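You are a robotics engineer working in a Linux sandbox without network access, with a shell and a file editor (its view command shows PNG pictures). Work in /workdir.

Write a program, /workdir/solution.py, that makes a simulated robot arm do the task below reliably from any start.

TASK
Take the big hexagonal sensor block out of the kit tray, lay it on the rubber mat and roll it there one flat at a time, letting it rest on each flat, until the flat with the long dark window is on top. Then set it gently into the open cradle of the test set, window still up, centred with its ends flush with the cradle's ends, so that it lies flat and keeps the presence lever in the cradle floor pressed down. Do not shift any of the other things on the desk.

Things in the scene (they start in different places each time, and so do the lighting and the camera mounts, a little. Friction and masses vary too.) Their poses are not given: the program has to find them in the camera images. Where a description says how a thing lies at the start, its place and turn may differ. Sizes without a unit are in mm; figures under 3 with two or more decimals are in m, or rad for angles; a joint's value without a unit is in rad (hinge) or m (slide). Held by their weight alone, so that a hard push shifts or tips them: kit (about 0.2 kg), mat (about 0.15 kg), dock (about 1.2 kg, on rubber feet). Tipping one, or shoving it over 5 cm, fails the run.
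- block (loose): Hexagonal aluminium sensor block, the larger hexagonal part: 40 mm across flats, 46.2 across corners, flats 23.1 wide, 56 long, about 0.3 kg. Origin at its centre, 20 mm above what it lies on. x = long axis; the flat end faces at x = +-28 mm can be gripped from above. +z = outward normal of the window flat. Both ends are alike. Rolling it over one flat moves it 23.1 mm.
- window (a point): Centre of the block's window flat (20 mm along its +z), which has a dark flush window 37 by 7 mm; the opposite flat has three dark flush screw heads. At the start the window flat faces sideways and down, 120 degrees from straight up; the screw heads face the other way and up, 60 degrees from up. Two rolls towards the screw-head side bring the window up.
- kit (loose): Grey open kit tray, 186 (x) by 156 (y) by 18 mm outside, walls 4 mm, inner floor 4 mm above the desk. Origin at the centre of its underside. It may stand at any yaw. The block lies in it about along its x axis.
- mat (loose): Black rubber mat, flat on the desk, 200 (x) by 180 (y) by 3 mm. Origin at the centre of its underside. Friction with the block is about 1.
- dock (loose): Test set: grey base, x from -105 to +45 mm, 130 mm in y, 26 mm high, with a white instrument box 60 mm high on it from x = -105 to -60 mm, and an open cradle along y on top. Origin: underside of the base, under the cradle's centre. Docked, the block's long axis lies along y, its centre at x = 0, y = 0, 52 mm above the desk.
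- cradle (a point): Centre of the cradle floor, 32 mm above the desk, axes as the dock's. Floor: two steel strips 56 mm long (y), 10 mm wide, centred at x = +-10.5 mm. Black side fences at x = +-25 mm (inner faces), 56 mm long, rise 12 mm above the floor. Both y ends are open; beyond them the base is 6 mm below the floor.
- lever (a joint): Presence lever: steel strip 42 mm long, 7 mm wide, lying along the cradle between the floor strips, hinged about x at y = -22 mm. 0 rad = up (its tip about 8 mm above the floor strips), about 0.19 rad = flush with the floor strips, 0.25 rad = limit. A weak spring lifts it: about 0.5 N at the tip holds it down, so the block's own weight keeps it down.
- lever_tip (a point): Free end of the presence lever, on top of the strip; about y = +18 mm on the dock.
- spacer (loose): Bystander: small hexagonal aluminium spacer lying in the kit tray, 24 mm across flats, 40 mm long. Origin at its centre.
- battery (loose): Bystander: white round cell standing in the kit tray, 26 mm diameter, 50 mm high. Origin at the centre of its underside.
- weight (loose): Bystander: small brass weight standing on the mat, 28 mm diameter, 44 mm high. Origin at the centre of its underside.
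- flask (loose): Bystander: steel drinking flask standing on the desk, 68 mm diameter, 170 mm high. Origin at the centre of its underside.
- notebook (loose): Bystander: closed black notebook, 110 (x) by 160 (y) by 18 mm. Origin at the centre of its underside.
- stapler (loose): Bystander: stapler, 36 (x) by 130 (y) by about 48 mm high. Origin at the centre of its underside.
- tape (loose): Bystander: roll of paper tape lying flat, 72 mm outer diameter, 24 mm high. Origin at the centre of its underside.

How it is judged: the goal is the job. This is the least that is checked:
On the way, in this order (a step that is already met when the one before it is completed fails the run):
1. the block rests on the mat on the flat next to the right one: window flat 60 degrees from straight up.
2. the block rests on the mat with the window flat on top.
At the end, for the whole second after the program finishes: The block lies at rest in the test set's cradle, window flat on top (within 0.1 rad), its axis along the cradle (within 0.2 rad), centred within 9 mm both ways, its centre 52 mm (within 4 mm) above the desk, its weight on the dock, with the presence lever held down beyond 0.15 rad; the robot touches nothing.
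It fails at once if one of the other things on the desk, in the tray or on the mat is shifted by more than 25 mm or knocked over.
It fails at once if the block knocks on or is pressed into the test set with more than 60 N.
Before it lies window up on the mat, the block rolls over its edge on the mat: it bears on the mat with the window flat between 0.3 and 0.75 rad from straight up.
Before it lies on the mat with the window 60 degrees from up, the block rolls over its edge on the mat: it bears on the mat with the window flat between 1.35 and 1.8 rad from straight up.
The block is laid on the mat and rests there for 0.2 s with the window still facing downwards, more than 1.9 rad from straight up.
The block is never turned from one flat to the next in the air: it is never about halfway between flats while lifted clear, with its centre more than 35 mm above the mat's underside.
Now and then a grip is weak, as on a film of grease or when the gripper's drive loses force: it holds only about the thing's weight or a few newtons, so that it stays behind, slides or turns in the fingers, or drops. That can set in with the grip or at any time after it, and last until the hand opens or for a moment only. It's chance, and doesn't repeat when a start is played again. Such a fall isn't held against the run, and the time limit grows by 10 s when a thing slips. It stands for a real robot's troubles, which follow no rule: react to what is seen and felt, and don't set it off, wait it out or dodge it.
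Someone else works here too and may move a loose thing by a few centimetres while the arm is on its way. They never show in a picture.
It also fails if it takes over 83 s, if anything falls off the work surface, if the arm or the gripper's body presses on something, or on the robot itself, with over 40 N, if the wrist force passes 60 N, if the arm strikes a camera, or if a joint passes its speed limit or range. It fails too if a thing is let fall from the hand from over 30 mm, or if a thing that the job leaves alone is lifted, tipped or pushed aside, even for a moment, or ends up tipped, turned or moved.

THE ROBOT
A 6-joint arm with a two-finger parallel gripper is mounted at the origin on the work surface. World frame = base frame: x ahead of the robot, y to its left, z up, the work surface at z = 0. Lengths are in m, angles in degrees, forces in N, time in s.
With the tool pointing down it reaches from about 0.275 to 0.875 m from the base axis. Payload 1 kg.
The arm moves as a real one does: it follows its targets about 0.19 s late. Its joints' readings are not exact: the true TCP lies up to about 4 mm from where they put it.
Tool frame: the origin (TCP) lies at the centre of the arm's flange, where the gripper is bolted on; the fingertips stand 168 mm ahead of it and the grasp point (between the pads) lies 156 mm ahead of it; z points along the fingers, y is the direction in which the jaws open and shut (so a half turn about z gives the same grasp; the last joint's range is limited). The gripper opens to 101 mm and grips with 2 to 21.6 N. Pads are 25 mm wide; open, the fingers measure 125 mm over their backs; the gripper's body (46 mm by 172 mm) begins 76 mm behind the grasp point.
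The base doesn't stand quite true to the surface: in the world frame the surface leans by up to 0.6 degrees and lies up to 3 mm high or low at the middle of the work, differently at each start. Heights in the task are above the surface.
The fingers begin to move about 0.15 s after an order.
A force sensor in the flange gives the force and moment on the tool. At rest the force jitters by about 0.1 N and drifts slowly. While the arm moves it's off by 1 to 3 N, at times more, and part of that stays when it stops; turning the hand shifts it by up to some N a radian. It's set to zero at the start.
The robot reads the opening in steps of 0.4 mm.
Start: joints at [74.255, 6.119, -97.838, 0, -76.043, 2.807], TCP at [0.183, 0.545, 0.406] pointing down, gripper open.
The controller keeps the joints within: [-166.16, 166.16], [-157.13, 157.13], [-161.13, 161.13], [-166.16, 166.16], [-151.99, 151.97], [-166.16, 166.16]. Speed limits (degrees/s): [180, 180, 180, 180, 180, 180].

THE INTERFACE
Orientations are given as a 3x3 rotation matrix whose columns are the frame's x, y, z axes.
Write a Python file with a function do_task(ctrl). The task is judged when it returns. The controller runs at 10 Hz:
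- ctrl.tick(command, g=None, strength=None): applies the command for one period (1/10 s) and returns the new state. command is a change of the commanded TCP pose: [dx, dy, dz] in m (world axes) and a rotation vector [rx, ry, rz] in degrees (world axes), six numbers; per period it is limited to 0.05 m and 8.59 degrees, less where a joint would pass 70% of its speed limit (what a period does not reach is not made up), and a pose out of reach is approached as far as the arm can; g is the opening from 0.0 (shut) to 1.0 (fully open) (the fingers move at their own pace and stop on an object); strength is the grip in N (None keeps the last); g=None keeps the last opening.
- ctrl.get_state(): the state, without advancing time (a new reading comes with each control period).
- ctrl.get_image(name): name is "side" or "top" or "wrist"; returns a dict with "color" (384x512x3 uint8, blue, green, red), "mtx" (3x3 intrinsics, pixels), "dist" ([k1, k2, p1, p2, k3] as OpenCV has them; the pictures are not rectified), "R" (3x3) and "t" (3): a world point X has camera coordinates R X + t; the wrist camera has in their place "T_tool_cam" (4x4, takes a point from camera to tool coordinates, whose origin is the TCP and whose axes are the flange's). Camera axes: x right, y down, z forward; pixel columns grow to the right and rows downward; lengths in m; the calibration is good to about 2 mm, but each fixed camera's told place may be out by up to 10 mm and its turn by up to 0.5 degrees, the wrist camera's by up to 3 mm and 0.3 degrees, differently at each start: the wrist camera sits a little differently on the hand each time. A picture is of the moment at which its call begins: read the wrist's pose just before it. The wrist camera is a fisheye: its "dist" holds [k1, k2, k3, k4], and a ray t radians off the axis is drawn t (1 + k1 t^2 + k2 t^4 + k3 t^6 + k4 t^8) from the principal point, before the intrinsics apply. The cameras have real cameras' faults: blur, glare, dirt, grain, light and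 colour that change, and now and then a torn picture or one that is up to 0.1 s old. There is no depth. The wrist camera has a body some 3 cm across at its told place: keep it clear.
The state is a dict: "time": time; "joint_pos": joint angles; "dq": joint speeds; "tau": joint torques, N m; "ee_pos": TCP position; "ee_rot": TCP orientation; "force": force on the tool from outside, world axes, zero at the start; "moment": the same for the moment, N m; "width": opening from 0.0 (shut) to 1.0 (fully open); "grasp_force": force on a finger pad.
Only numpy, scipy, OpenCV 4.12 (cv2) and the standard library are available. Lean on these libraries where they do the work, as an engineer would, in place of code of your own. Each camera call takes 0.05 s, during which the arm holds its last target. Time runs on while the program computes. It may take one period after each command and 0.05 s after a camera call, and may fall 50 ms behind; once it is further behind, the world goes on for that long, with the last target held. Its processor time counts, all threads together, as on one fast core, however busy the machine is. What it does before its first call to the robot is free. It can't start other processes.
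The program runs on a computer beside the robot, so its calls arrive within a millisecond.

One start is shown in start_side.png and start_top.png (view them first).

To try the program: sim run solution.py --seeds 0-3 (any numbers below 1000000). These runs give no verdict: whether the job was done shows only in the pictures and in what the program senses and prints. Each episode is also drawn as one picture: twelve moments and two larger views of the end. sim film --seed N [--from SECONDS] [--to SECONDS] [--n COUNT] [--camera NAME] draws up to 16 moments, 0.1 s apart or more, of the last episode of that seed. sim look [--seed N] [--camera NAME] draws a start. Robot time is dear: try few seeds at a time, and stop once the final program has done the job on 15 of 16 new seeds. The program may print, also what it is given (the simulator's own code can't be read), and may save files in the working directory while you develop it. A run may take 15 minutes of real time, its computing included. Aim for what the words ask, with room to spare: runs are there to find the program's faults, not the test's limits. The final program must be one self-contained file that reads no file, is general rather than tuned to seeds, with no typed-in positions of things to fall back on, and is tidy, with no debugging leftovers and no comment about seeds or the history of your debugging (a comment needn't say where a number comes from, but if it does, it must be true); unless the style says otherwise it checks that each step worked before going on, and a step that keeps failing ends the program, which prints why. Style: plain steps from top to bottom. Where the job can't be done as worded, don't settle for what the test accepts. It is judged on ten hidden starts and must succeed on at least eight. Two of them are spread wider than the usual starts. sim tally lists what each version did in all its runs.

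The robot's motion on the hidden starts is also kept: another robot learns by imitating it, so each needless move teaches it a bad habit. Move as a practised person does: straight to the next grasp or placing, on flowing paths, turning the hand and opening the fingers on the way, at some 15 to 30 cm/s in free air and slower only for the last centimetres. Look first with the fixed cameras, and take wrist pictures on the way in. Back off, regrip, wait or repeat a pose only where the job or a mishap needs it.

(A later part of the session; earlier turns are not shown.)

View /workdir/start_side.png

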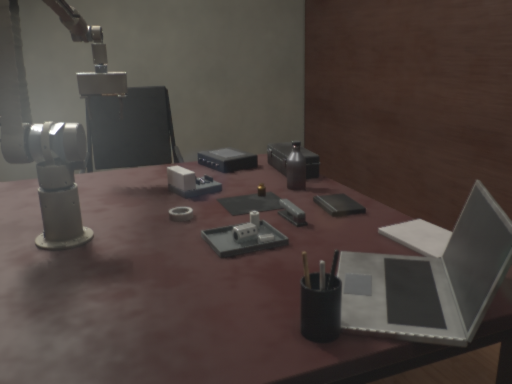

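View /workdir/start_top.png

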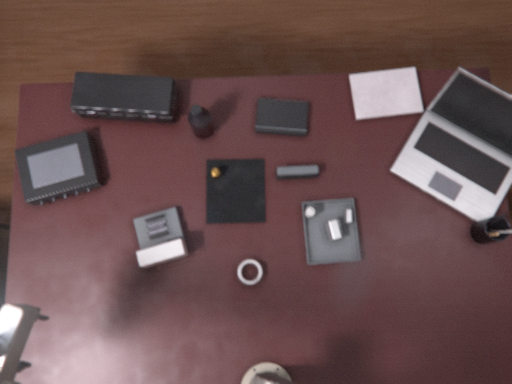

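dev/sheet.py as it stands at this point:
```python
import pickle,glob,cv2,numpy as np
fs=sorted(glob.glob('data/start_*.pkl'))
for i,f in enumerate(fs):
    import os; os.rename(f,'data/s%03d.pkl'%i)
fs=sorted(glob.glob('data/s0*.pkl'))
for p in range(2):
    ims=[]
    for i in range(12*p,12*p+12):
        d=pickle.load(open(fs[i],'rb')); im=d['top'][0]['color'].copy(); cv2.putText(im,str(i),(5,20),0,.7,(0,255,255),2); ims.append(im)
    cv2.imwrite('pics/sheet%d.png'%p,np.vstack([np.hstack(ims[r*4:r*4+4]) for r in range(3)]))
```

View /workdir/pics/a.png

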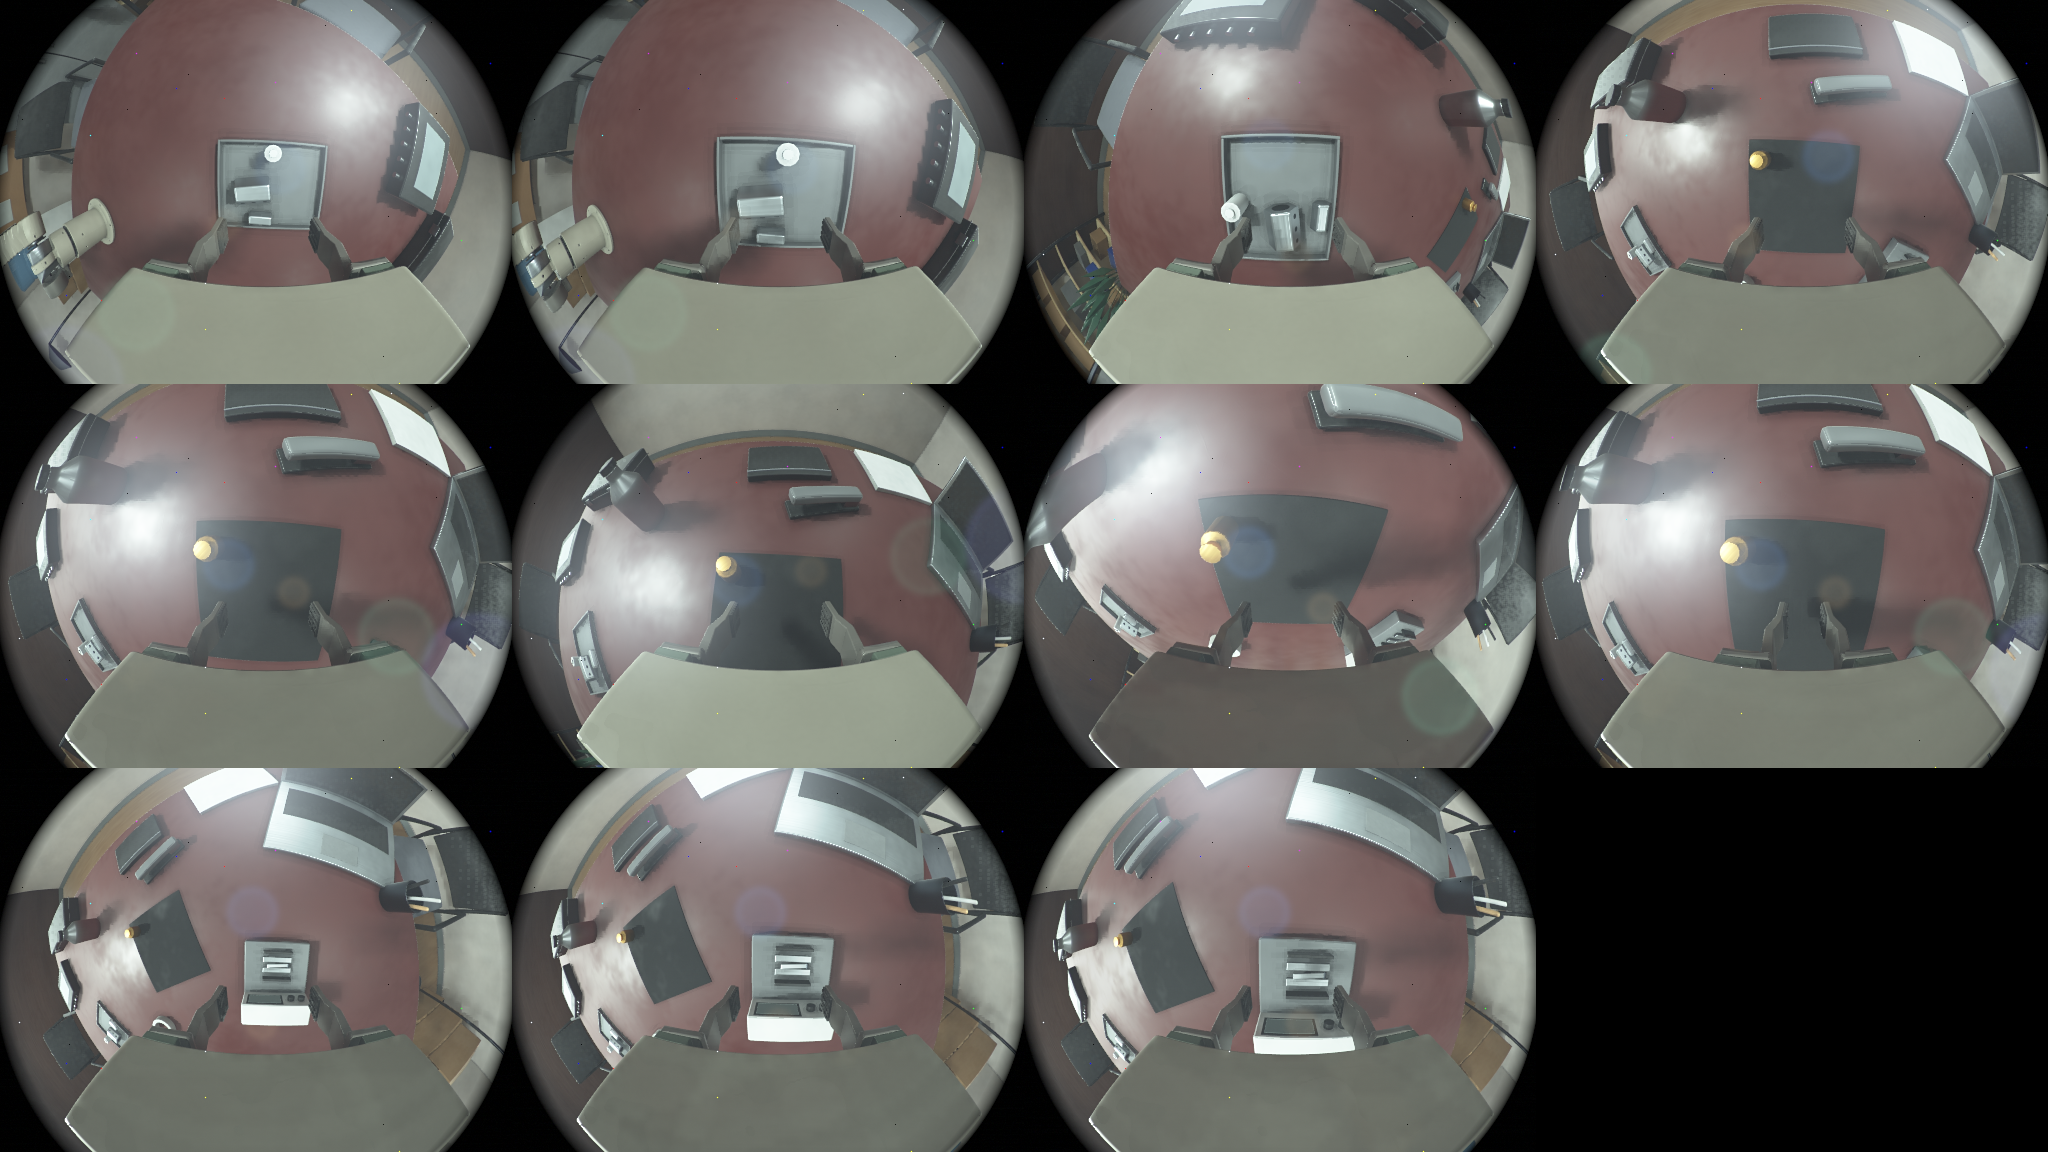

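```bash
cd /workdir; cat > dev/z.py <<'E'
import pickle,cv2,numpy as np
log,pics=pickle.load(open('data/fly.pkl','rb'))
c=[pics[1][1]['color'][120:260,190:360],pics[2][1]['color'][125:265,180:350],pics[9][1]['color'][150:290,200:370],pics[10][1]['color'][155:295,200:370]]
c=[cv2.resize(x,None,fx=5,fy=5,interpolation=cv2.INTER_CUBIC) for x in c]
cv2.imwrite('pics/a.png',np.vstack([np.hstack(c[:2]),np.hstack(c[2:])]))
E
python3 dev/z.py
```

View /workdir/pics/a.png

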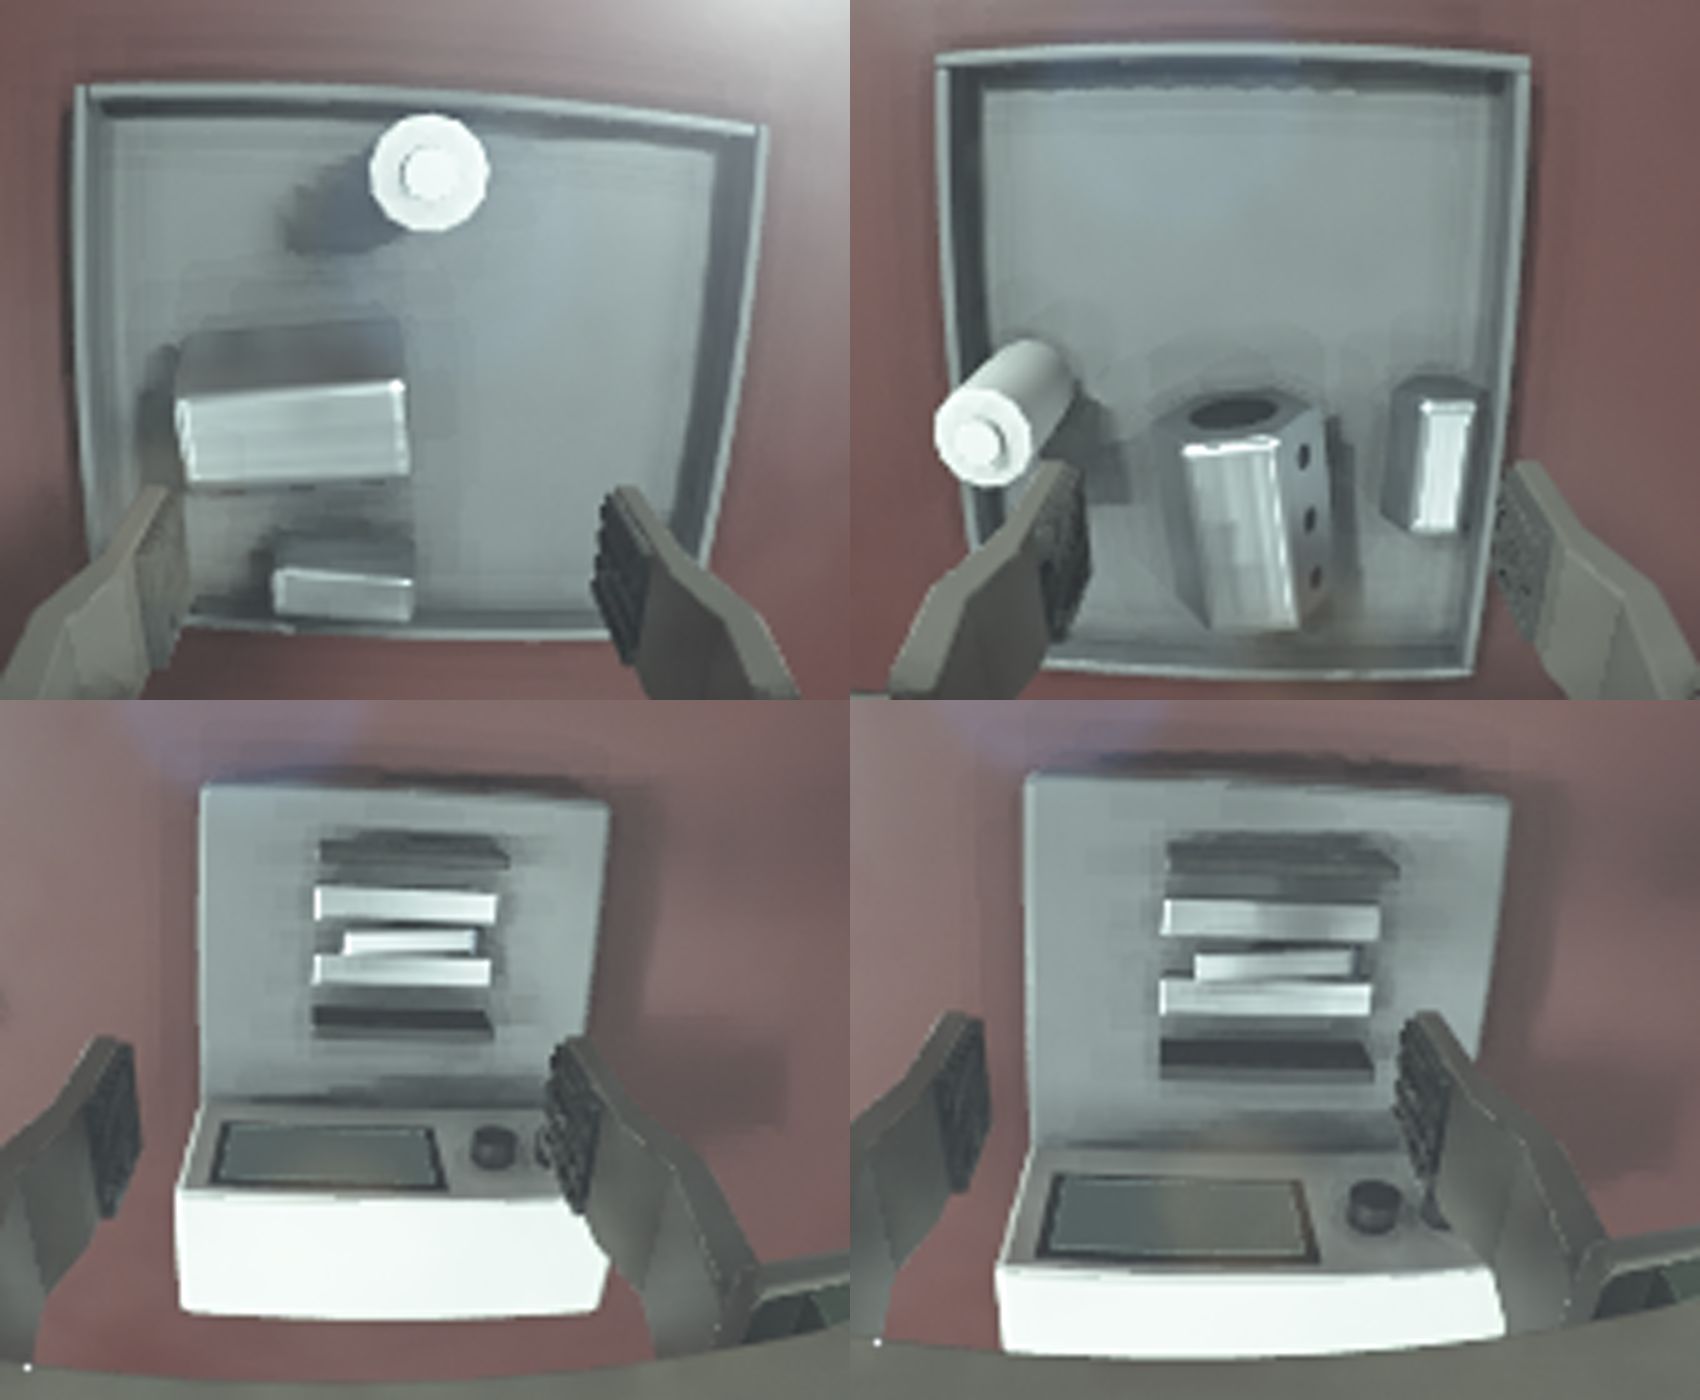

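```bash
cd /workdir; cat > dev/kin.py <<'E'
import pickle,numpy as np
from scipy.spatial.transform import Rotation as Ro
from scipy.optimize import least_squares
log,pics=pickle.load(open('data/fly.pkl','rb'))
np.set_printoptions(precision=4,suppress=True,linewidth=200)
for s,_ in pics: print(s['joint_pos'].round(1),s['ee_pos'])
Q=np.radians([s['joint_pos'] for _,_,s in log]);P=np.array([s['ee_pos'] for _,_,s in log]);R=Ro.from_matrix([s['ee_rot'] for _,_,s in log])
import itertools
for sg in itertools.product([1,-1],repeat=5):
  for off in [0,np.pi]:
    q=Q*np.r_[1,sg]
    Rs=[Ro.from_euler('z',q[:,0])]
    for a,k in zip('yyzyz',range(1,6)): Rs.append(Rs[-1]*Ro.from_euler(a,q[:,k]))
    e=(Rs[-1]*Ro.from_euler('z',off)*R.inv()).magnitude().max()
    if e<.05:
        A=np.concatenate([np.tile(np.eye(3),(len(Q),1,1))[:,:,2:]]+[Rs[k].as_matrix() for k in (1,2,4)],2).reshape(-1,10)
        x=np.linalg.lstsq(A,P.ravel(),rcond=None)[0]; print(sg,off,e,x,abs(A@x-P.ravel()).max())
E
python3 dev/kin.py
```

```text
[  43.2    1.6 -112.1    1.4  -65.9  -77.8] [0.3909 0.3325 0.3192]
[  43.2    6.2 -114.9    1.5  -58.5  -78. ] [0.3911 0.3325 0.2544]
[  43.6    5.9 -115.4   -0.5  -57.4   15.2] [0.391  0.3324 0.2541]
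[  -8.5    7.1 -109.9    0.1  -61.7   -8.6] [ 0.531  -0.1075  0.2891]
[  -8.5   12.5 -112.2    0.1  -53.9   -8.6] [ 0.5311 -0.1076  0.2195]
[ -11.8   -1.9 -131.8   17.6  -20.3  -26.8] [ 0.4537 -0.1076  0.1992]
[ -6.7  32.5 -90.4  -3.3 -85.4  -5.7] [ 0.6085 -0.1076  0.198 ]
[  -8.5   14.4 -112.7    0.1  -51.6   -8.6] [ 0.5313 -0.1076  0.198 ]
[ -35.3   -1.6 -109.9    0.2  -70.4  -11.3] [ 0.4011 -0.3174  0.3691]
[ -35.3    2.3 -113.8    0.2  -62.5  -11.3] [ 0.4011 -0.3177  0.2995]
[ -35.3    5.7 -115.6    0.2  -57.3  -11.4] [ 0.401  -0.3176  0.2544]
(1, -1, 1, -1, 1) 3.141592653589793 6.172977431285745e-16 [ 0.2654 -0.      0.0064  0.4095 -0.      0.0064  0.5468 -0.     -0.0409  0.1343] 1.609823385706477e-15
```

```bash
cd /workdir; cat > dev/vision.py <<'E'
import itertools
import math

import cv2
import numpy as np
from scipy.optimize import least_squares
from scipy.spatial.transform import Rotation

cv2.setNumThreads(1)

UP = np.array([0.0, 0.0, 1.0])
FLAT = math.pi / 3            # turn from one flat of the block to the next
APOTHEM = 0.020               # block centre to a flat
SIDE = 0.0231                 # width of a flat
LENGTH = 0.056
KIT_FLOOR, MAT_TOP, CRADLE_FLOOR = 0.004, 0.003, 0.032


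# ---------------------------------------------------------------- geometry
# A pose is [x, y, z, yaw, tilt], the tilt being about the pose's own y axis.

def rotation(pose):
    return Rotation.from_euler("ZY", pose[3:5]).as_matrix()


def to_world(pose, points):
    return np.asarray(points) @ rotation(pose).T + pose[:3]


def to_local(pose, points):
    return (np.asarray(points) - pose[:3]) @ rotation(pose)


def nearest_turn(angle, reference, period=math.pi):
    """The angle, give or take whole periods, that is closest to the reference."""
    return angle + period * round((reference - angle) / period)


def grid(*axes):
    return np.stack(np.meshgrid(*axes, indexing="ij"), -1)


def span(reach, step):
    count = round(reach / step)
    return np.arange(-count, count + 1) * step


class Outline:
    """Sample points on a thing's edges, each with the normals of the faces that meet there."""

    def __init__(self, edges, spacing):
        rows = []
        for a, b, normal, other in edges:
            a, b = np.array(a, float), np.array(b, float)
            length = np.linalg.norm(b - a)
            count = max(3, round(length / spacing))
            for s in np.linspace(0, 1, count + 2)[1:-1]:
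                rows.append([a + s * (b - a), (b - a) / length, normal, other])
        self.points, self.along, self.normal, self.other = np.array(rows).transpose(1, 0, 2)

    def seen(self, view, pose):
        """The points that face the camera, and the unit normals of their edges in the picture."""
        sight = to_local(pose, view.eye) - self.points
        sight /= np.linalg.norm(sight, axis=1, keepdims=True)
        facing = np.maximum((sight * self.normal).sum(1), (sight * self.other).sum(1)) > 0.2
        points, along = self.points[facing], self.along[facing]
        run = view.project(to_world(pose, points + 0.002 * along)) - view.project(to_world(pose, points))
        return points, run[:, ::-1] * [-1, 1] / (np.linalg.norm(run, axis=1, keepdims=True) + 1e-9)


def rectangle(x0, x1, half_y, z):
    corners = [(x0, -half_y, z), (x1, -half_y, z), (x1, half_y, z), (x0, half_y, z)]
    return [(corners[i - 1], corners[i], UP, UP) for i in range(4)]


def flat_normal(angle):
    return np.array([math.sin(angle), 0.0, math.cos(angle)])


def block_edges():
    """The block lying on a flat, its long axis along y."""
    edges, half = [], np.array([0, LENGTH / 2, 0])
    for k in range(6):
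        normal = flat_normal(k * FLAT)
        a, b = SIDE * flat_normal((k - 0.5) * FLAT), SIDE * flat_normal((k + 0.5) * FLAT)
        edges.append((b - half, b + half, normal, flat_normal((k + 1) * FLAT)))
        edges += [(a + end, b + end, normal, end / half[1]) for end in (half, -half)]
    return edges


BLOCK = Outline(block_edges(), 0.005)
KIT = Outline(rectangle(-0.093, 0.093, 0.078, 0.018), 0.010)
MAT = Outline(rectangle(-0.100, 0.100, 0.090, MAT_TOP), 0.012)
DOCK = Outline(rectangle(-0.060, 0.045, 0.065, 0.026)[1:] + rectangle(-0.105, -0.060, 0.065, 0.086)
               + rectangle(0.0055, 0.0155, 0.028, CRADLE_FLOOR)
               + rectangle(-0.0155, -0.0055, 0.028, CRADLE_FLOOR), 0.008)


# ---------------------------------------------------------------- vision

class View:
    """A picture with its camera model and a map of its edges."""

    def __init__(self, picture, state=None):
        self.color = picture["color"].astype(np.float32)
        self.mtx, self.dist = np.array(picture["mtx"]), np.array(picture["dist"])
        self.fisheye = state is not None
        self.free = np.ones(self.color.shape[:2], np.float32)
        if self.fisheye:
            mount = np.array(picture["T_tool_cam"])
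            self.axes = state["ee_rot"] @ mount[:3, :3]
            self.eye = state["ee_pos"] + state["ee_rot"] @ mount[:3, 3]
            self.mask_hand(state)
        else:
            self.axes = np.array(picture["R"]).T
            self.eye = -self.axes @ picture["t"]
        self.smooth = cv2.GaussianBlur(self.color, (0, 0), 0.7)
        self.grey = cv2.cvtColor(self.smooth, cv2.COLOR_BGR2GRAY)
        gx, gy = (cv2.Sobel(self.smooth, -1, *d, scale=1 / 8) for d in ((1, 0), (0, 1)))
        xx, yy, xy = (cv2.transform(a * b, np.full((1, 3), 1 / 3)) for a, b in ((gx, gx), (gy, gy), (gx, gy)))
        self.faint = 1.5 + 1.5 * math.sqrt(np.median((xx + yy)[100:280:3, 130:380:3]))
        weight = self.free / (xx + yy + self.faint ** 2)
        self.edges = cv2.merge([(xx - yy) * weight, 2 * xy * weight])   # direction, as a doubled angle

    def project(self, points):
        c = (np.asarray(points) - self.eye).astype(np.float32) @ self.axes.astype(np.float32)
        x, y, z = c[..., 0], c[..., 1], c[..., 2]
        r = np.sqrt(x * x + y * y) + 1e-9
        k = self.dist.astype(np.float32)
        if self.fisheye:
            t = np.arctan2(r, z)
            scale = t * np.polyval(np.append(k[::-1], np.float32(1)), t * t) / r
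        else:
            scale = np.polyval([k[4], k[1], k[0], np.float32(1)], (r / z) ** 2) / z
        (fx, _, cx), (_, fy, cy) = self.mtx[:2].tolist()
        return np.stack([fx * scale * x + cx, fy * scale * y + cy], -1)

    @staticmethod
    def read(image, pixels):
        """Image values at a two-dimensional array of pixel positions."""
        return cv2.remap(image, pixels.astype(np.float32), None, cv2.INTER_LINEAR)

    def mask(self, points):
        """Leave out the part of the picture that a convex body with these corners covers."""
        hull = cv2.convexHull(self.project(np.reshape(points, (-1, 3))).round().astype(np.int32))
        cv2.fillConvexPoly(self.free, hull, 0)

    def mask_hand(self, state):
        gap = state["width"] * 0.101 / 2
        parts = [grid([-0.026, 0.026], [y, y + 0.03], [0.03, 0.083]) for y in np.arange(-0.09, 0.089, 0.03)]
        for side in (-1, 1):
            parts.append(grid([-0.014, 0.014], side * (gap + np.array([-0.001, 0.011])), [0.135, 0.170]))
            parts.append(grid([-0.016, 0.016], side * (gap + np.array([0.002, 0.022])), [0.080, 0.138]))
        for corners in parts:
            self.mask(corners @ state["ee_rot"].T + state["ee_pos"])


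def search(view, outline, pose, reach, step, turns):
    """Slide and turn an outline about a pose; return the pose that matches the edges best."""
    shifts = grid(span(reach, step), span(reach, step), [0.0]).reshape(-1, 1, 3)
    pixels_per_step = step * view.mtx[0, 0] / np.linalg.norm(view.eye - pose[:3])
    edges = cv2.GaussianBlur(view.edges, (0, 0), 0.35 * pixels_per_step)
    best, best_score = pose, -np.inf
    for turn in turns:
        trial = pose + [0, 0, 0, turn, 0]
        points, normals = outline.seen(view, trial)
        wanted = np.stack([normals[:, 0] ** 2 - normals[:, 1] ** 2, 2 * normals.prod(1)], 1)
        found = view.read(edges, view.project(to_world(trial, points) + shifts))
        scores = found.reshape(len(shifts), -1) @ wanted.ravel() / len(points)
        if scores.max() > best_score:
            best_score = scores.max()
            best = trial + np.r_[shifts[scores.argmax(), 0], 0, 0]
    return best


def edge_match(view, outline, pose):
    """How well the unhidden part of an outline lies on edges: 0 for chance, 1 at best."""
    points, normals = outline.seen(view, pose)
    pixels = view.project(to_world(pose, points))[None]
    wanted = np.stack([normals[:, 0] ** 2 - normals[:, 1] ** 2, 2 * normals.prod(1)], 1)
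    free = view.read(view.free, pixels).sum()
    return (view.read(view.edges, pixels)[0] * wanted).sum() / max(free, 0.4 * len(points))


def refine(view, outline, pose, slack):
    """Fit an outline to the edges next to it. Slack says how far each pose entry may give."""
    slack, start = np.array(slack), pose
    for reach in (4.0, 2.5, 1.5):
        points, normals = outline.seen(view, pose)
        pixels = view.project(to_world(pose, points))
        offsets = span(reach + 1, 0.25)
        rays = pixels[:, None] + offsets[:, None] * normals[:, None]
        profile = view.read(view.smooth, rays)
        slope = np.linalg.norm(profile[:, 4:] - profile[:, :-4], axis=2) / math.sqrt(3)
        slope *= view.read(view.free, rays).min(1)[:, None]
        offsets = offsets[2:-2]
        peak = (slope * np.exp(-0.5 * (offsets / (1.3 * reach)) ** 2)).argmax(1)
        strength = slope[np.arange(len(peak)), peak]
        weight = strength / np.hypot(strength, 2 * view.faint)
        targets = pixels + offsets[peak, None] * normals

        def misfit(x):
            error = ((view.project(to_world(start + x * slack, points)) - targets) * normals).sum(1)
            error = weight * error / np.sqrt(1 + (error / (0.4 * reach)) ** 2)
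            return np.r_[error, x]

        def slopes(x):
            return np.stack([misfit(x + d) - misfit(x - d) for d in 0.005 * np.eye(5)], 1) / 0.01

        pose = start + slack * least_squares(misfit, (pose - start) / slack, slopes, method="lm", max_nfev=5).x
    return pose


ON_DESK = [0.01, 0.01, 1e-5, 0.1, 1e-4]


def find_layout(view):
    """Poses of the mat, the kit tray and the test set in the top picture."""
    cell = 0.006
    plane = grid(np.arange(0.10, 1.0, cell), np.arange(-0.8, 0.8, cell), [0.015])[:, :, 0]
    plan = view.read(cv2.GaussianBlur(view.color, (0, 0), 1.2), view.project(plane))
    grey = plan.mean(2)
    red = (plan[..., 2] - plan[..., 1]) / (grey + 40)
    desk = cv2.blur(cv2.morphologyEx(cv2.blur(red, (3, 3)), cv2.MORPH_CLOSE, np.ones((41, 41))), (11, 11))
    cues = cv2.merge([np.clip(1 - red / np.maximum(desk, 0.04), 0, 1), np.log(grey + 40)])
    radius = np.hypot(plane[..., 0], plane[..., 1])
    kernel_grid = grid(span(0.15, cell), span(0.15, cell), [0.0])[:, :, 0]
    yaws = np.radians(np.arange(0, 180, 10))
    options = []
    for outline, size, centre, symmetry, shade in ((MAT, (0.200, 0.180), 0, 2, -1), (KIT, (0.188, 0.158), 0, 2, 0),
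                                            (DOCK, (0.155, 0.138), -0.033, 4, 0)):
        scores = []
        for yaw in yaws:
            local = to_local(np.array([0, 0, 0, yaw, 0]), kernel_grid)[..., :2]
            depth = (np.array(size) / 2 - np.abs(local)).min(2)
            inner, outer = (depth > 0) * (1 + 3.0 * (depth < 0.012)), (depth <= 0) & (depth > -0.012)
            contrast = cv2.filter2D(cues, -1, inner / inner.sum() - outer / outer.sum())
            scores.append(contrast[..., 0] + 0.3 * np.abs(contrast[..., 1]))
        best_yaw, score = yaws[np.argmax(scores, 0)], np.max(scores, 0) * (radius > 0.25) * (radius < 0.85)
        found = []
        for _ in range(4):
            at = np.unravel_index(score.argmax(), score.shape)
            for yaw in best_yaw[at] + np.arange(symmetry * (symmetry > 2) or 2) * math.pi / 2:
                pose = np.array([*plane[at][:2], 0, yaw, 0])
                pose[:3] = to_world(pose, [-centre, 0, 0])
                pose = search(view, outline, pose, 0.016, 0.004, span(0.14, 0.07))
                found.append((edge_match(view, outline, pose), pose, score[at]))
            score[np.linalg.norm(plane - plane[at], axis=2) < 0.1] = 0
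        options.append(found)
    return options
E
cat > dev/t1.py <<'E'
import sys; sys.path.insert(0,'dev')
from vision import *
import pickle,time
np.set_printoptions(precision=2,suppress=True,linewidth=200)
for i in range(24):
    d=pickle.load(open('data/s%03d.pkl'%i,'rb')); t=time.time()
    p=dict(d['top'][0]); p['color']=np.mean([x['color'] for x in d['top']],0); v=View(p); o=find_layout(v)
    print(i,round(time.time()-t,2),round(v.faint,1))
    for n,f,ol in zip(['mat','kit','dock'],o,[MAT,KIT,DOCK]):
        f=sorted(f,key=lambda x:-x[0])[:3]; print('   ',n,[(round(float(a),2),round(float(c),2),b[[0,1,3]]) for a,b,c in f])
E
python3 dev/t1.py | sed 's/array//g'
cat > dev/t2.py <<'E'
import sys; sys.path.insert(0,'dev')
from vision import *
import pickle,time
np.set_printoptions(precision=4,suppress=True,linewidth=200)
log,pics=pickle.load(open('data/fly.pkl','rb'))
out=[]
for i,ol,p in [(1,KIT,[.4,.35,0,.52,0]),(1,BLOCK,[.4,.35,.024,2.1,0]),(2,BLOCK,[.4,.35,.024,2.1,0]),(5,MAT,[.54,-.1,0,0,0]),(9,DOCK,[.41,-.32,0,-.42,0]),(10,DOCK,[.41,-.32,0,-.42,0])]:
    s,im=pics[i]; t=time.time(); v=View(im,s); t1=time.time()
    p=search(v,ol,np.array(p),.05,.004,span(.42,.07)); t2=time.time(); q=refine(v,ol,p,[.01,.01,.005 if ol is not BLOCK else 1e-5,.1,1e-4])
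    print(p,q,edge_match(v,ol,q),t1-t,t2-t1,time.time()-t2)
    c=im['color'].copy(); c[v.free<.5,0]=160
    c=cv2.resize(c,None,fx=4,fy=4,interpolation=2)
    for u in v.project(to_world(q,ol.seen(v,q)[0])): cv2.circle(c,tuple((u*4+1.5).round().astype(int)),2,(0,0,255),-1)
    out.append(c[480:1200,700:1420])
cv2.imwrite('pics/a.png',np.vstack([np.hstack(out[:3]),np.hstack(out[3:])]))
E
python3 dev/t2.py
```

View /workdir/pics/a.png

```text
0 0.43 2.7
    mat [(0.94, 0.76, ([0.62, 0.12, 3.04])), (0.6, 0.46, ([ 0.64, -0.51,  2.55])), (0.6, 0.64, ([ 0.51, -0.23,  2.72]))]
    kit [(0.86, 0.66, ([ 0.51, -0.22,  2.72])), (0.63, 0.54, ([0.63, 0.11, 1.5 ])), (0.58, 0.55, ([0.48, 0.4 , 4.61]))]
    dock [(0.79, 0.64, ([0.51, 0.4 , 6.18])), (0.46, 0.51, ([ 0.51, -0.25,  4.29])), (0.39, 0.64, ([0.46, 0.4 , 2.97]))]
1 0.41 2.6
    mat [(0.84, 0.65, ([ 0.56, -0.02,  0.17])), (0.66, 0.57, ([0.6 , 0.19, 0.07])), (0.62, 0.47, ([ 0.66, -0.54,  2.51]))]
    kit [(0.84, 0.52, ([0.6 , 0.2 , 0.07])), (0.62, 0.59, ([ 0.45, -0.38,  1.82])), (0.6, 0.59, ([ 0.47, -0.36,  3.39]))]
    dock [(0.86, 0.69, ([ 0.48, -0.35,  0.24])), (0.41, 0.69, ([ 0.42, -0.36,  3.46])), (0.35, 0.48, ([ 0.81, -0.06,  1.61]))]
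2 0.4 4.7
    mat [(0.79, 0.7, ([ 0.54, -0.1 , -0.07])), (0.54, 0.56, ([0.39, 0.35, 0.45])), (0.47, 0.56, ([0.39, 0.36, 2.09]))]
    kit [(0.76, 0.6, ([0.4 , 0.35, 0.52])), (0.54, 0.57, ([ 0.51, -0.1 ,  1.5 ])), (0.49, 0.54, ([ 0.35, -0.31,  2.65]))]
    dock [(0.79, 0.67, ([ 0.39, -0.33,  5.83])), (0.39, 0.67, ([ 0.35, -0.3 ,  2.76])), (0.38, 0.47, ([0.36, 0.32, 3.67]))]
3 0.43 2.7
    mat [(0.95, 0.71, ([ 0.48, -0.01, -0.07])), (0.61, 0.59, ([0.56, 0.29, 0.59])), (0.49, 0.59, ([0.56, 0.28, 2.16]))]
    kit [(0.79, 0.63, ([0.55, 0.29, 0.59])), (0.63, 0.53, ([ 0.5 , -0.01,  1.5 ])), (0.58, 0.53, ([ 0.48,  0.  , -0.07]))]
    dock [(0.84, 0.67, ([ 0.48, -0.26,  5.93])), (0.47, 0.67, ([ 0.42, -0.24,  2.86])), (0.39, 0.49, ([0.5 , 0.28, 3.67]))]
4 0.42 3.0
    mat [(0.93, 0.74, ([ 0.56, -0.04, -0.07])), (0.63, 0.66, ([ 0.46, -0.41,  0.52])), (0.62, 0.48, ([ 0.66, -0.54,  2.55]))]
    kit [(0.77, 0.67, ([ 0.45, -0.4 ,  0.52])), (0.62, 0.55, ([ 0.54, -0.04,  1.5 ])), (0.59, 0.52, ([0.38, 0.41, 4.36]))]
    dock [(0.89, 0.6, ([0.4 , 0.37, 5.93])), (0.48, 0.6, ([0.34, 0.39, 2.72])), (0.4, 0.49, ([ 0.45, -0.44,  5.24]))]
5 0.41 3.0
    mat [(0.94, 0.8, ([ 0.52,  0.04, -0.07])), (0.66, 0.71, ([ 0.49, -0.27,  1.85])), (0.62, 0.44, ([ 0.64, -0.53,  2.55]))]
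    kit [(0.9, 0.72, ([ 0.49, -0.26,  1.85])), (0.63, 0.61, ([0.49, 0.04, 1.5 ])), (0.61, 0.53, ([0.54, 0.39, 4.26]))]
    dock [(0.82, 0.6, ([0.56, 0.35, 5.83])), (0.41, 0.56, ([ 0.46, -0.29,  3.42])), (0.41, 0.56, ([ 0.53, -0.28,  0.21]))]
6 0.42 5.3
    mat [(0.76, 0.64, ([0.64, 0.02, 2.86])), (0.57, 0.63, ([0.38, 0.29, 2.62])), (0.53, 0.63, ([0.39, 0.31, 4.19]))]
    kit [(0.84, 0.7, ([0.37, 0.3 , 2.62])), (0.56, 0.49, ([ 0.4 , -0.35,  1.4 ])), (0.44, 0.49, ([ 0.42, -0.34,  2.97]))]
    dock [(0.79, 0.61, ([ 0.43, -0.33,  6.11])), (0.38, 0.49, ([0.39, 0.28, 5.9 ])), (0.38, 0.61, ([ 0.37, -0.32,  3.11]))]
7 0.41 3.5
    mat [(0.92, 0.67, ([ 0.64, -0.04,  2.97])), (0.66, 0.66, ([ 0.44, -0.26,  1.05])), (0.49, 0.66, ([ 0.46, -0.27,  2.62]))]
    kit [(0.84, 0.72, ([ 0.44, -0.25,  1.05])), (0.56, 0.5, ([ 0.62, -0.04,  4.54])), (0.55, 0.55, ([0.44, 0.3 , 1.85]))]
    dock [(0.8, 0.71, ([0.47, 0.28, 0.35])), (0.44, 0.71, ([0.42, 0.27, 3.35])), (0.38, 0.71, ([0.43, 0.29, 1.78]))]
8 0.41 7.6
    mat [(0.73, 0.7, ([0.46, 0.11, 2.86])), (0.5, 0.62, ([ 0.59, -0.21,  1.85])), (0.48, 0.62, ([ 0.58, -0.22,  3.42]))]
    kit [(0.77, 0.63, ([ 0.6 , -0.21,  1.85])), (0.48, 0.51, ([0.44, 0.11, 4.43])), (0.44, 0.48, ([0.43, 0.41, 1.99]))]
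    dock [(0.49, 0.67, ([0.47, 0.4 , 0.42])), (0.3, 0.67, ([0.42, 0.38, 3.49])), (0.28, 0.48, ([ 0.57, -0.16,  1.85]))]
9 0.4 2.7
    mat [(0.92, 0.73, ([ 0.48, -0.08,  2.97])), (0.67, 0.72, ([0.47, 0.34, 1.85])), (0.6, 0.46, ([ 0.65, -0.54,  2.55]))]
    kit [(0.81, 0.71, ([0.46, 0.32, 1.85])), (0.6, 0.51, ([ 0.46, -0.07,  1.4 ])), (0.6, 0.55, ([ 0.39, -0.31,  1.47]))]
    dock [(0.81, 0.67, ([ 0.42, -0.29,  6.18])), (0.48, 0.67, ([ 0.37, -0.28,  3.11])), (0.3, 0.51, ([0.5 , 0.31, 0.35]))]
10 0.4 3.4
    mat [(0.88, 0.76, ([ 0.52, -0.09,  2.9 ])), (0.54, 0.64, ([ 0.42, -0.33,  3.04])), (0.44, 0.64, ([ 0.42, -0.33,  4.61]))]
    kit [(0.74, 0.62, ([ 0.41, -0.34,  3.04])), (0.58, 0.57, ([0.49, 0.36, 1.92])), (0.48, 0.57, ([0.51, 0.35, 0.35]))]
    dock [(0.67, 0.63, ([0.52, 0.35, 0.35])), (0.41, 0.49, ([ 0.38, -0.29,  1.4 ])), (0.4, 0.49, ([ 0.39, -0.36,  4.61]))]
11 0.4 2.9
    mat [(0.93, 0.68, ([0.66, 0.1 , 0.07])), (0.69, 0.57, ([0.46, 0.36, 1.5 ])), (0.59, 0.57, ([0.44, 0.35, 3.07]))]
    kit [(0.85, 0.57, ([0.46, 0.36, 1.47])), (0.63, 0.51, ([0.64, 0.1 , 1.57])), (0.6, 0.51, ([ 0.46, -0.3 ,  1.92]))]
    dock [(0.91, 0.6, ([ 0.48, -0.26,  0.35])), (0.49, 0.6, ([ 0.42, -0.28,  3.49])), (0.34, 0.49, ([ 0.79, -0.12,  4.36]))]
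12 0.4 2.9
    mat [(0.89, 0.64, ([0.64, 0.09, 2.9 ])), (0.71, 0.46, ([ 0.42, -0.37,  1.33])), (0.58, 0.46, ([ 0.41, -0.37,  2.9 ]))]
    kit [(0.84, 0.57, ([ 0.42, -0.37,  1.33])), (0.65, 0.5, ([0.62, 0.09, 1.33])), (0.6, 0.54, ([0.55, 0.36, 1.15]))]
    dock [(0.85, 0.63, ([0.57, 0.32, 5.86])), (0.47, 0.46, ([ 0.43, -0.33,  7.61])), (0.44, 0.46, ([ 0.39, -0.34,  2.9 ]))]
13 0.4 4.7
    mat [(0.69, 0.68, ([0.68, 0.07, 2.9 ])), (0.61, 0.44, ([ 0.66, -0.53,  2.55])), (0.45, 0.6, ([ 0.59, -0.18,  1.75]))]
    kit [(0.7, 0.62, ([ 0.57, -0.18,  1.75])), (0.51, 0.47, ([ 0.67, -0.51,  2.55])), (0.5, 0.54, ([0.65, 0.08, 1.29]))]
    dock [(0.86, 0.43, ([0.47, 0.34, 5.76])), (0.46, 0.43, ([0.42, 0.37, 2.62])), (0.26, 0.47, ([ 0.54, -0.17,  3.32]))]
14 0.41 3.3
    mat [(0.86, 0.7, ([0.67, 0.  , 0.  ])), (0.63, 0.41, ([ 0.65, -0.52,  2.55])), (0.58, 0.59, ([0.59, 0.34, 0.07]))]
    kit [(0.78, 0.58, ([0.59, 0.34, 0.1 ])), (0.61, 0.52, ([0.69, 0.  , 1.57])), (0.54, 0.4, ([ 0.65, -0.51,  2.55]))]
    dock [(0.77, 0.62, ([ 0.57, -0.19, -0.14])), (0.43, 0.62, ([ 0.52, -0.19,  3.07])), (0.4, 0.43, ([0.59, 0.37, 1.68]))]
15 0.41 3.6
    mat [(0.9, 0.7, ([0.56, 0.04, 0.1 ])), (0.58, 0.63, ([ 0.4 , -0.21,  2.51])), (0.56, 0.63, ([ 0.4 , -0.2 ,  4.08]))]
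    kit [(0.85, 0.66, ([ 0.4 , -0.22,  2.51])), (0.63, 0.57, ([0.58, 0.05, 1.64])), (0.47, 0.57, ([0.56, 0.03, 3.21]))]
    dock [(0.77, 0.64, ([0.44, 0.41, 0.24])), (0.43, 0.5, ([ 0.43, -0.2 ,  0.94])), (0.41, 0.5, ([ 0.38, -0.25,  4.15]))]
16 0.42 4.8
    mat [(0.83, 0.66, ([ 0.51, -0.04,  2.9 ])), (0.54, 0.6, ([0.47, 0.34, 1.4 ])), (0.48, 0.6, ([0.46, 0.35, 2.97]))]
    kit [(0.76, 0.62, ([0.47, 0.33, 1.4 ])), (0.58, 0.54, ([ 0.42, -0.29,  1.75])), (0.43, 0.54, ([ 0.43, -0.27,  3.32]))]
    dock [(0.77, 0.65, ([ 0.44, -0.26,  0.17])), (0.39, 0.65, ([ 0.39, -0.26,  3.39])), (0.25, 0.47, ([ 0.65, -0.51,  5.66]))]
17 0.43 2.9
    mat [(0.93, 0.7, ([ 0.41, -0.06,  2.9 ])), (0.68, 0.66, ([0.5 , 0.37, 2.34])), (0.63, 0.49, ([ 0.64, -0.52,  2.55]))]
    kit [(0.84, 0.73, ([0.5 , 0.38, 2.34])), (0.59, 0.53, ([ 0.39, -0.05,  1.33])), (0.58, 0.59, ([ 0.44, -0.29,  1.68]))]
    dock [(0.79, 0.64, ([ 0.46, -0.29,  0.1 ])), (0.4, 0.64, ([ 0.4 , -0.3 ,  3.39])), (0.37, 0.56, ([0.53, 0.37, 0.77]))]
18 0.42 3.3
    mat [(0.95, 0.71, ([0.65, 0.1 , 0.24])), (0.68, 0.58, ([ 0.45, -0.23,  0.42])), (0.64, 0.45, ([ 0.65, -0.52,  2.55]))]
    kit [(0.93, 0.69, ([ 0.44, -0.23,  0.42])), (0.61, 0.57, ([0.5 , 0.38, 1.64])), (0.6, 0.52, ([0.67, 0.1 , 1.82]))]
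    dock [(0.63, 0.64, ([0.53, 0.35, 0.07])), (0.38, 0.51, ([ 0.4 , -0.2 ,  1.99])), (0.37, 0.51, ([ 0.43, -0.27,  5.13]))]
19 0.44 3.5
    mat [(0.9, 0.76, ([ 0.53, -0.04,  3.04])), (0.64, 0.72, ([ 0.44, -0.32,  2.9 ])), (0.48, 0.72, ([ 0.45, -0.33,  4.47]))]
    kit [(0.8, 0.7, ([ 0.44, -0.32,  2.9 ])), (0.6, 0.55, ([ 0.55, -0.04,  1.47])), (0.56, 0.58, ([0.53, 0.23, 2.09]))]
    dock [(0.72, 0.75, ([0.57, 0.22, 0.45])), (0.5, 0.75, ([0.51, 0.2 , 3.6 ])), (0.33, 0.53, ([ 0.47, -0.28,  1.26]))]
20 0.42 2.8
    mat [(0.88, 0.67, ([ 0.6 , -0.04, -0.07])), (0.61, 0.44, ([ 0.66, -0.52,  2.55])), (0.6, 0.5, ([ 0.53, -0.28,  0.38]))]
    kit [(0.8, 0.58, ([ 0.54, -0.29,  0.42])), (0.59, 0.5, ([ 0.57, -0.04,  1.5 ])), (0.55, 0.52, ([0.51, 0.25, 3.21]))]
    dock [(0.79, 0.68, ([0.52, 0.24, 0.07])), (0.44, 0.68, ([0.47, 0.24, 3.07])), (0.4, 0.46, ([ 0.54, -0.27,  3.56]))]
21 0.43 3.4
    mat [(0.91, 0.65, ([ 0.62, -0.12,  0.28])), (0.61, 0.38, ([ 0.67, -0.53,  2.55])), (0.58, 0.49, ([0.55, 0.27, 0.8 ]))]
    kit [(0.79, 0.53, ([0.54, 0.28, 0.8 ])), (0.6, 0.46, ([ 0.6 , -0.12,  1.85])), (0.58, 0.54, ([ 0.36, -0.39,  1.15]))]
    dock [(0.78, 0.64, ([ 0.4 , -0.38,  5.93])), (0.4, 0.64, ([ 0.35, -0.36,  2.79])), (0.37, 0.42, ([0.5 , 0.28, 2.37]))]
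22 0.43 3.7
    mat [(0.86, 0.61, ([0.65, 0.11, 0.  ])), (0.6, 0.42, ([ 0.65, -0.54,  2.55])), (0.58, 0.59, ([ 0.59, -0.18,  1.22]))]
    kit [(0.75, 0.63, ([ 0.59, -0.17,  1.22])), (0.53, 0.46, ([0.66, 0.11, 1.57])), (0.52, 0.48, ([0.46, 0.33, 1.92]))]
    dock [(0.84, 0.62, ([0.5 , 0.31, 0.35])), (0.41, 0.62, ([0.45, 0.3 , 3.35])), (0.34, 0.62, ([0.46, 0.32, 1.78]))]
23 0.43 3.2
    mat [(0.9, 0.65, ([0.6 , 0.04, 2.97])), (0.57, 0.47, ([ 0.59, -0.18,  4.08])), (0.52, 0.47, ([ 0.59, -0.19,  2.51]))]
    kit [(0.76, 0.52, ([ 0.58, -0.19,  2.51])), (0.61, 0.52, ([0.33, 0.25, 1.85])), (0.43, 0.52, ([0.32, 0.23, 3.42]))]
    dock [(0.79, 0.69, ([0.37, 0.23, 0.24])), (0.46, 0.69, ([0.32, 0.22, 3.32])), (0.37, 0.69, ([0.33, 0.25, 1.82]))]
[0.388 0.346 0.    0.45  0.   ] [ 0.3918  0.3452 -0.0034  0.4821  0.    ] 0.9585555747014796 0.01275777816772461 0.024479389190673828 0.012449026107788086
[0.368 0.33  0.024 2.17  0.   ] [ 0.3675  0.3291  0.024   2.1704 -0.    ] 0.8364853057957867 0.011469125747680664 0.01853322982788086 0.011540889739990234
[0.364 0.33  0.024 2.17  0.   ] [0.3628 0.3288 0.024  2.1867 0.    ] 0.743164469169411 0.007299661636352539 0.021582365036010742 0.011904716491699219
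[ 0.52  -0.104  0.    -0.07   0.   ] [ 0.5225 -0.105  -0.0034 -0.0524  0.    ] 0.8163159200003179 0.009794950485229492 0.018793821334838867 0.011022329330444336
[ 0.398 -0.34   0.    -0.42   0.   ] [ 0.3949 -0.3396 -0.0049 -0.4544 -0.    ] 0.9452039626356515 0.006860256195068359 0.036574363708496094 0.014323711395263672
[ 0.398 -0.34   0.    -0.42   0.   ] [ 0.395  -0.3395 -0.0049 -0.454   0.    ] 0.9335748000137605 0.005635976791381836 0.03495669364929199 0.013059377670288086
```

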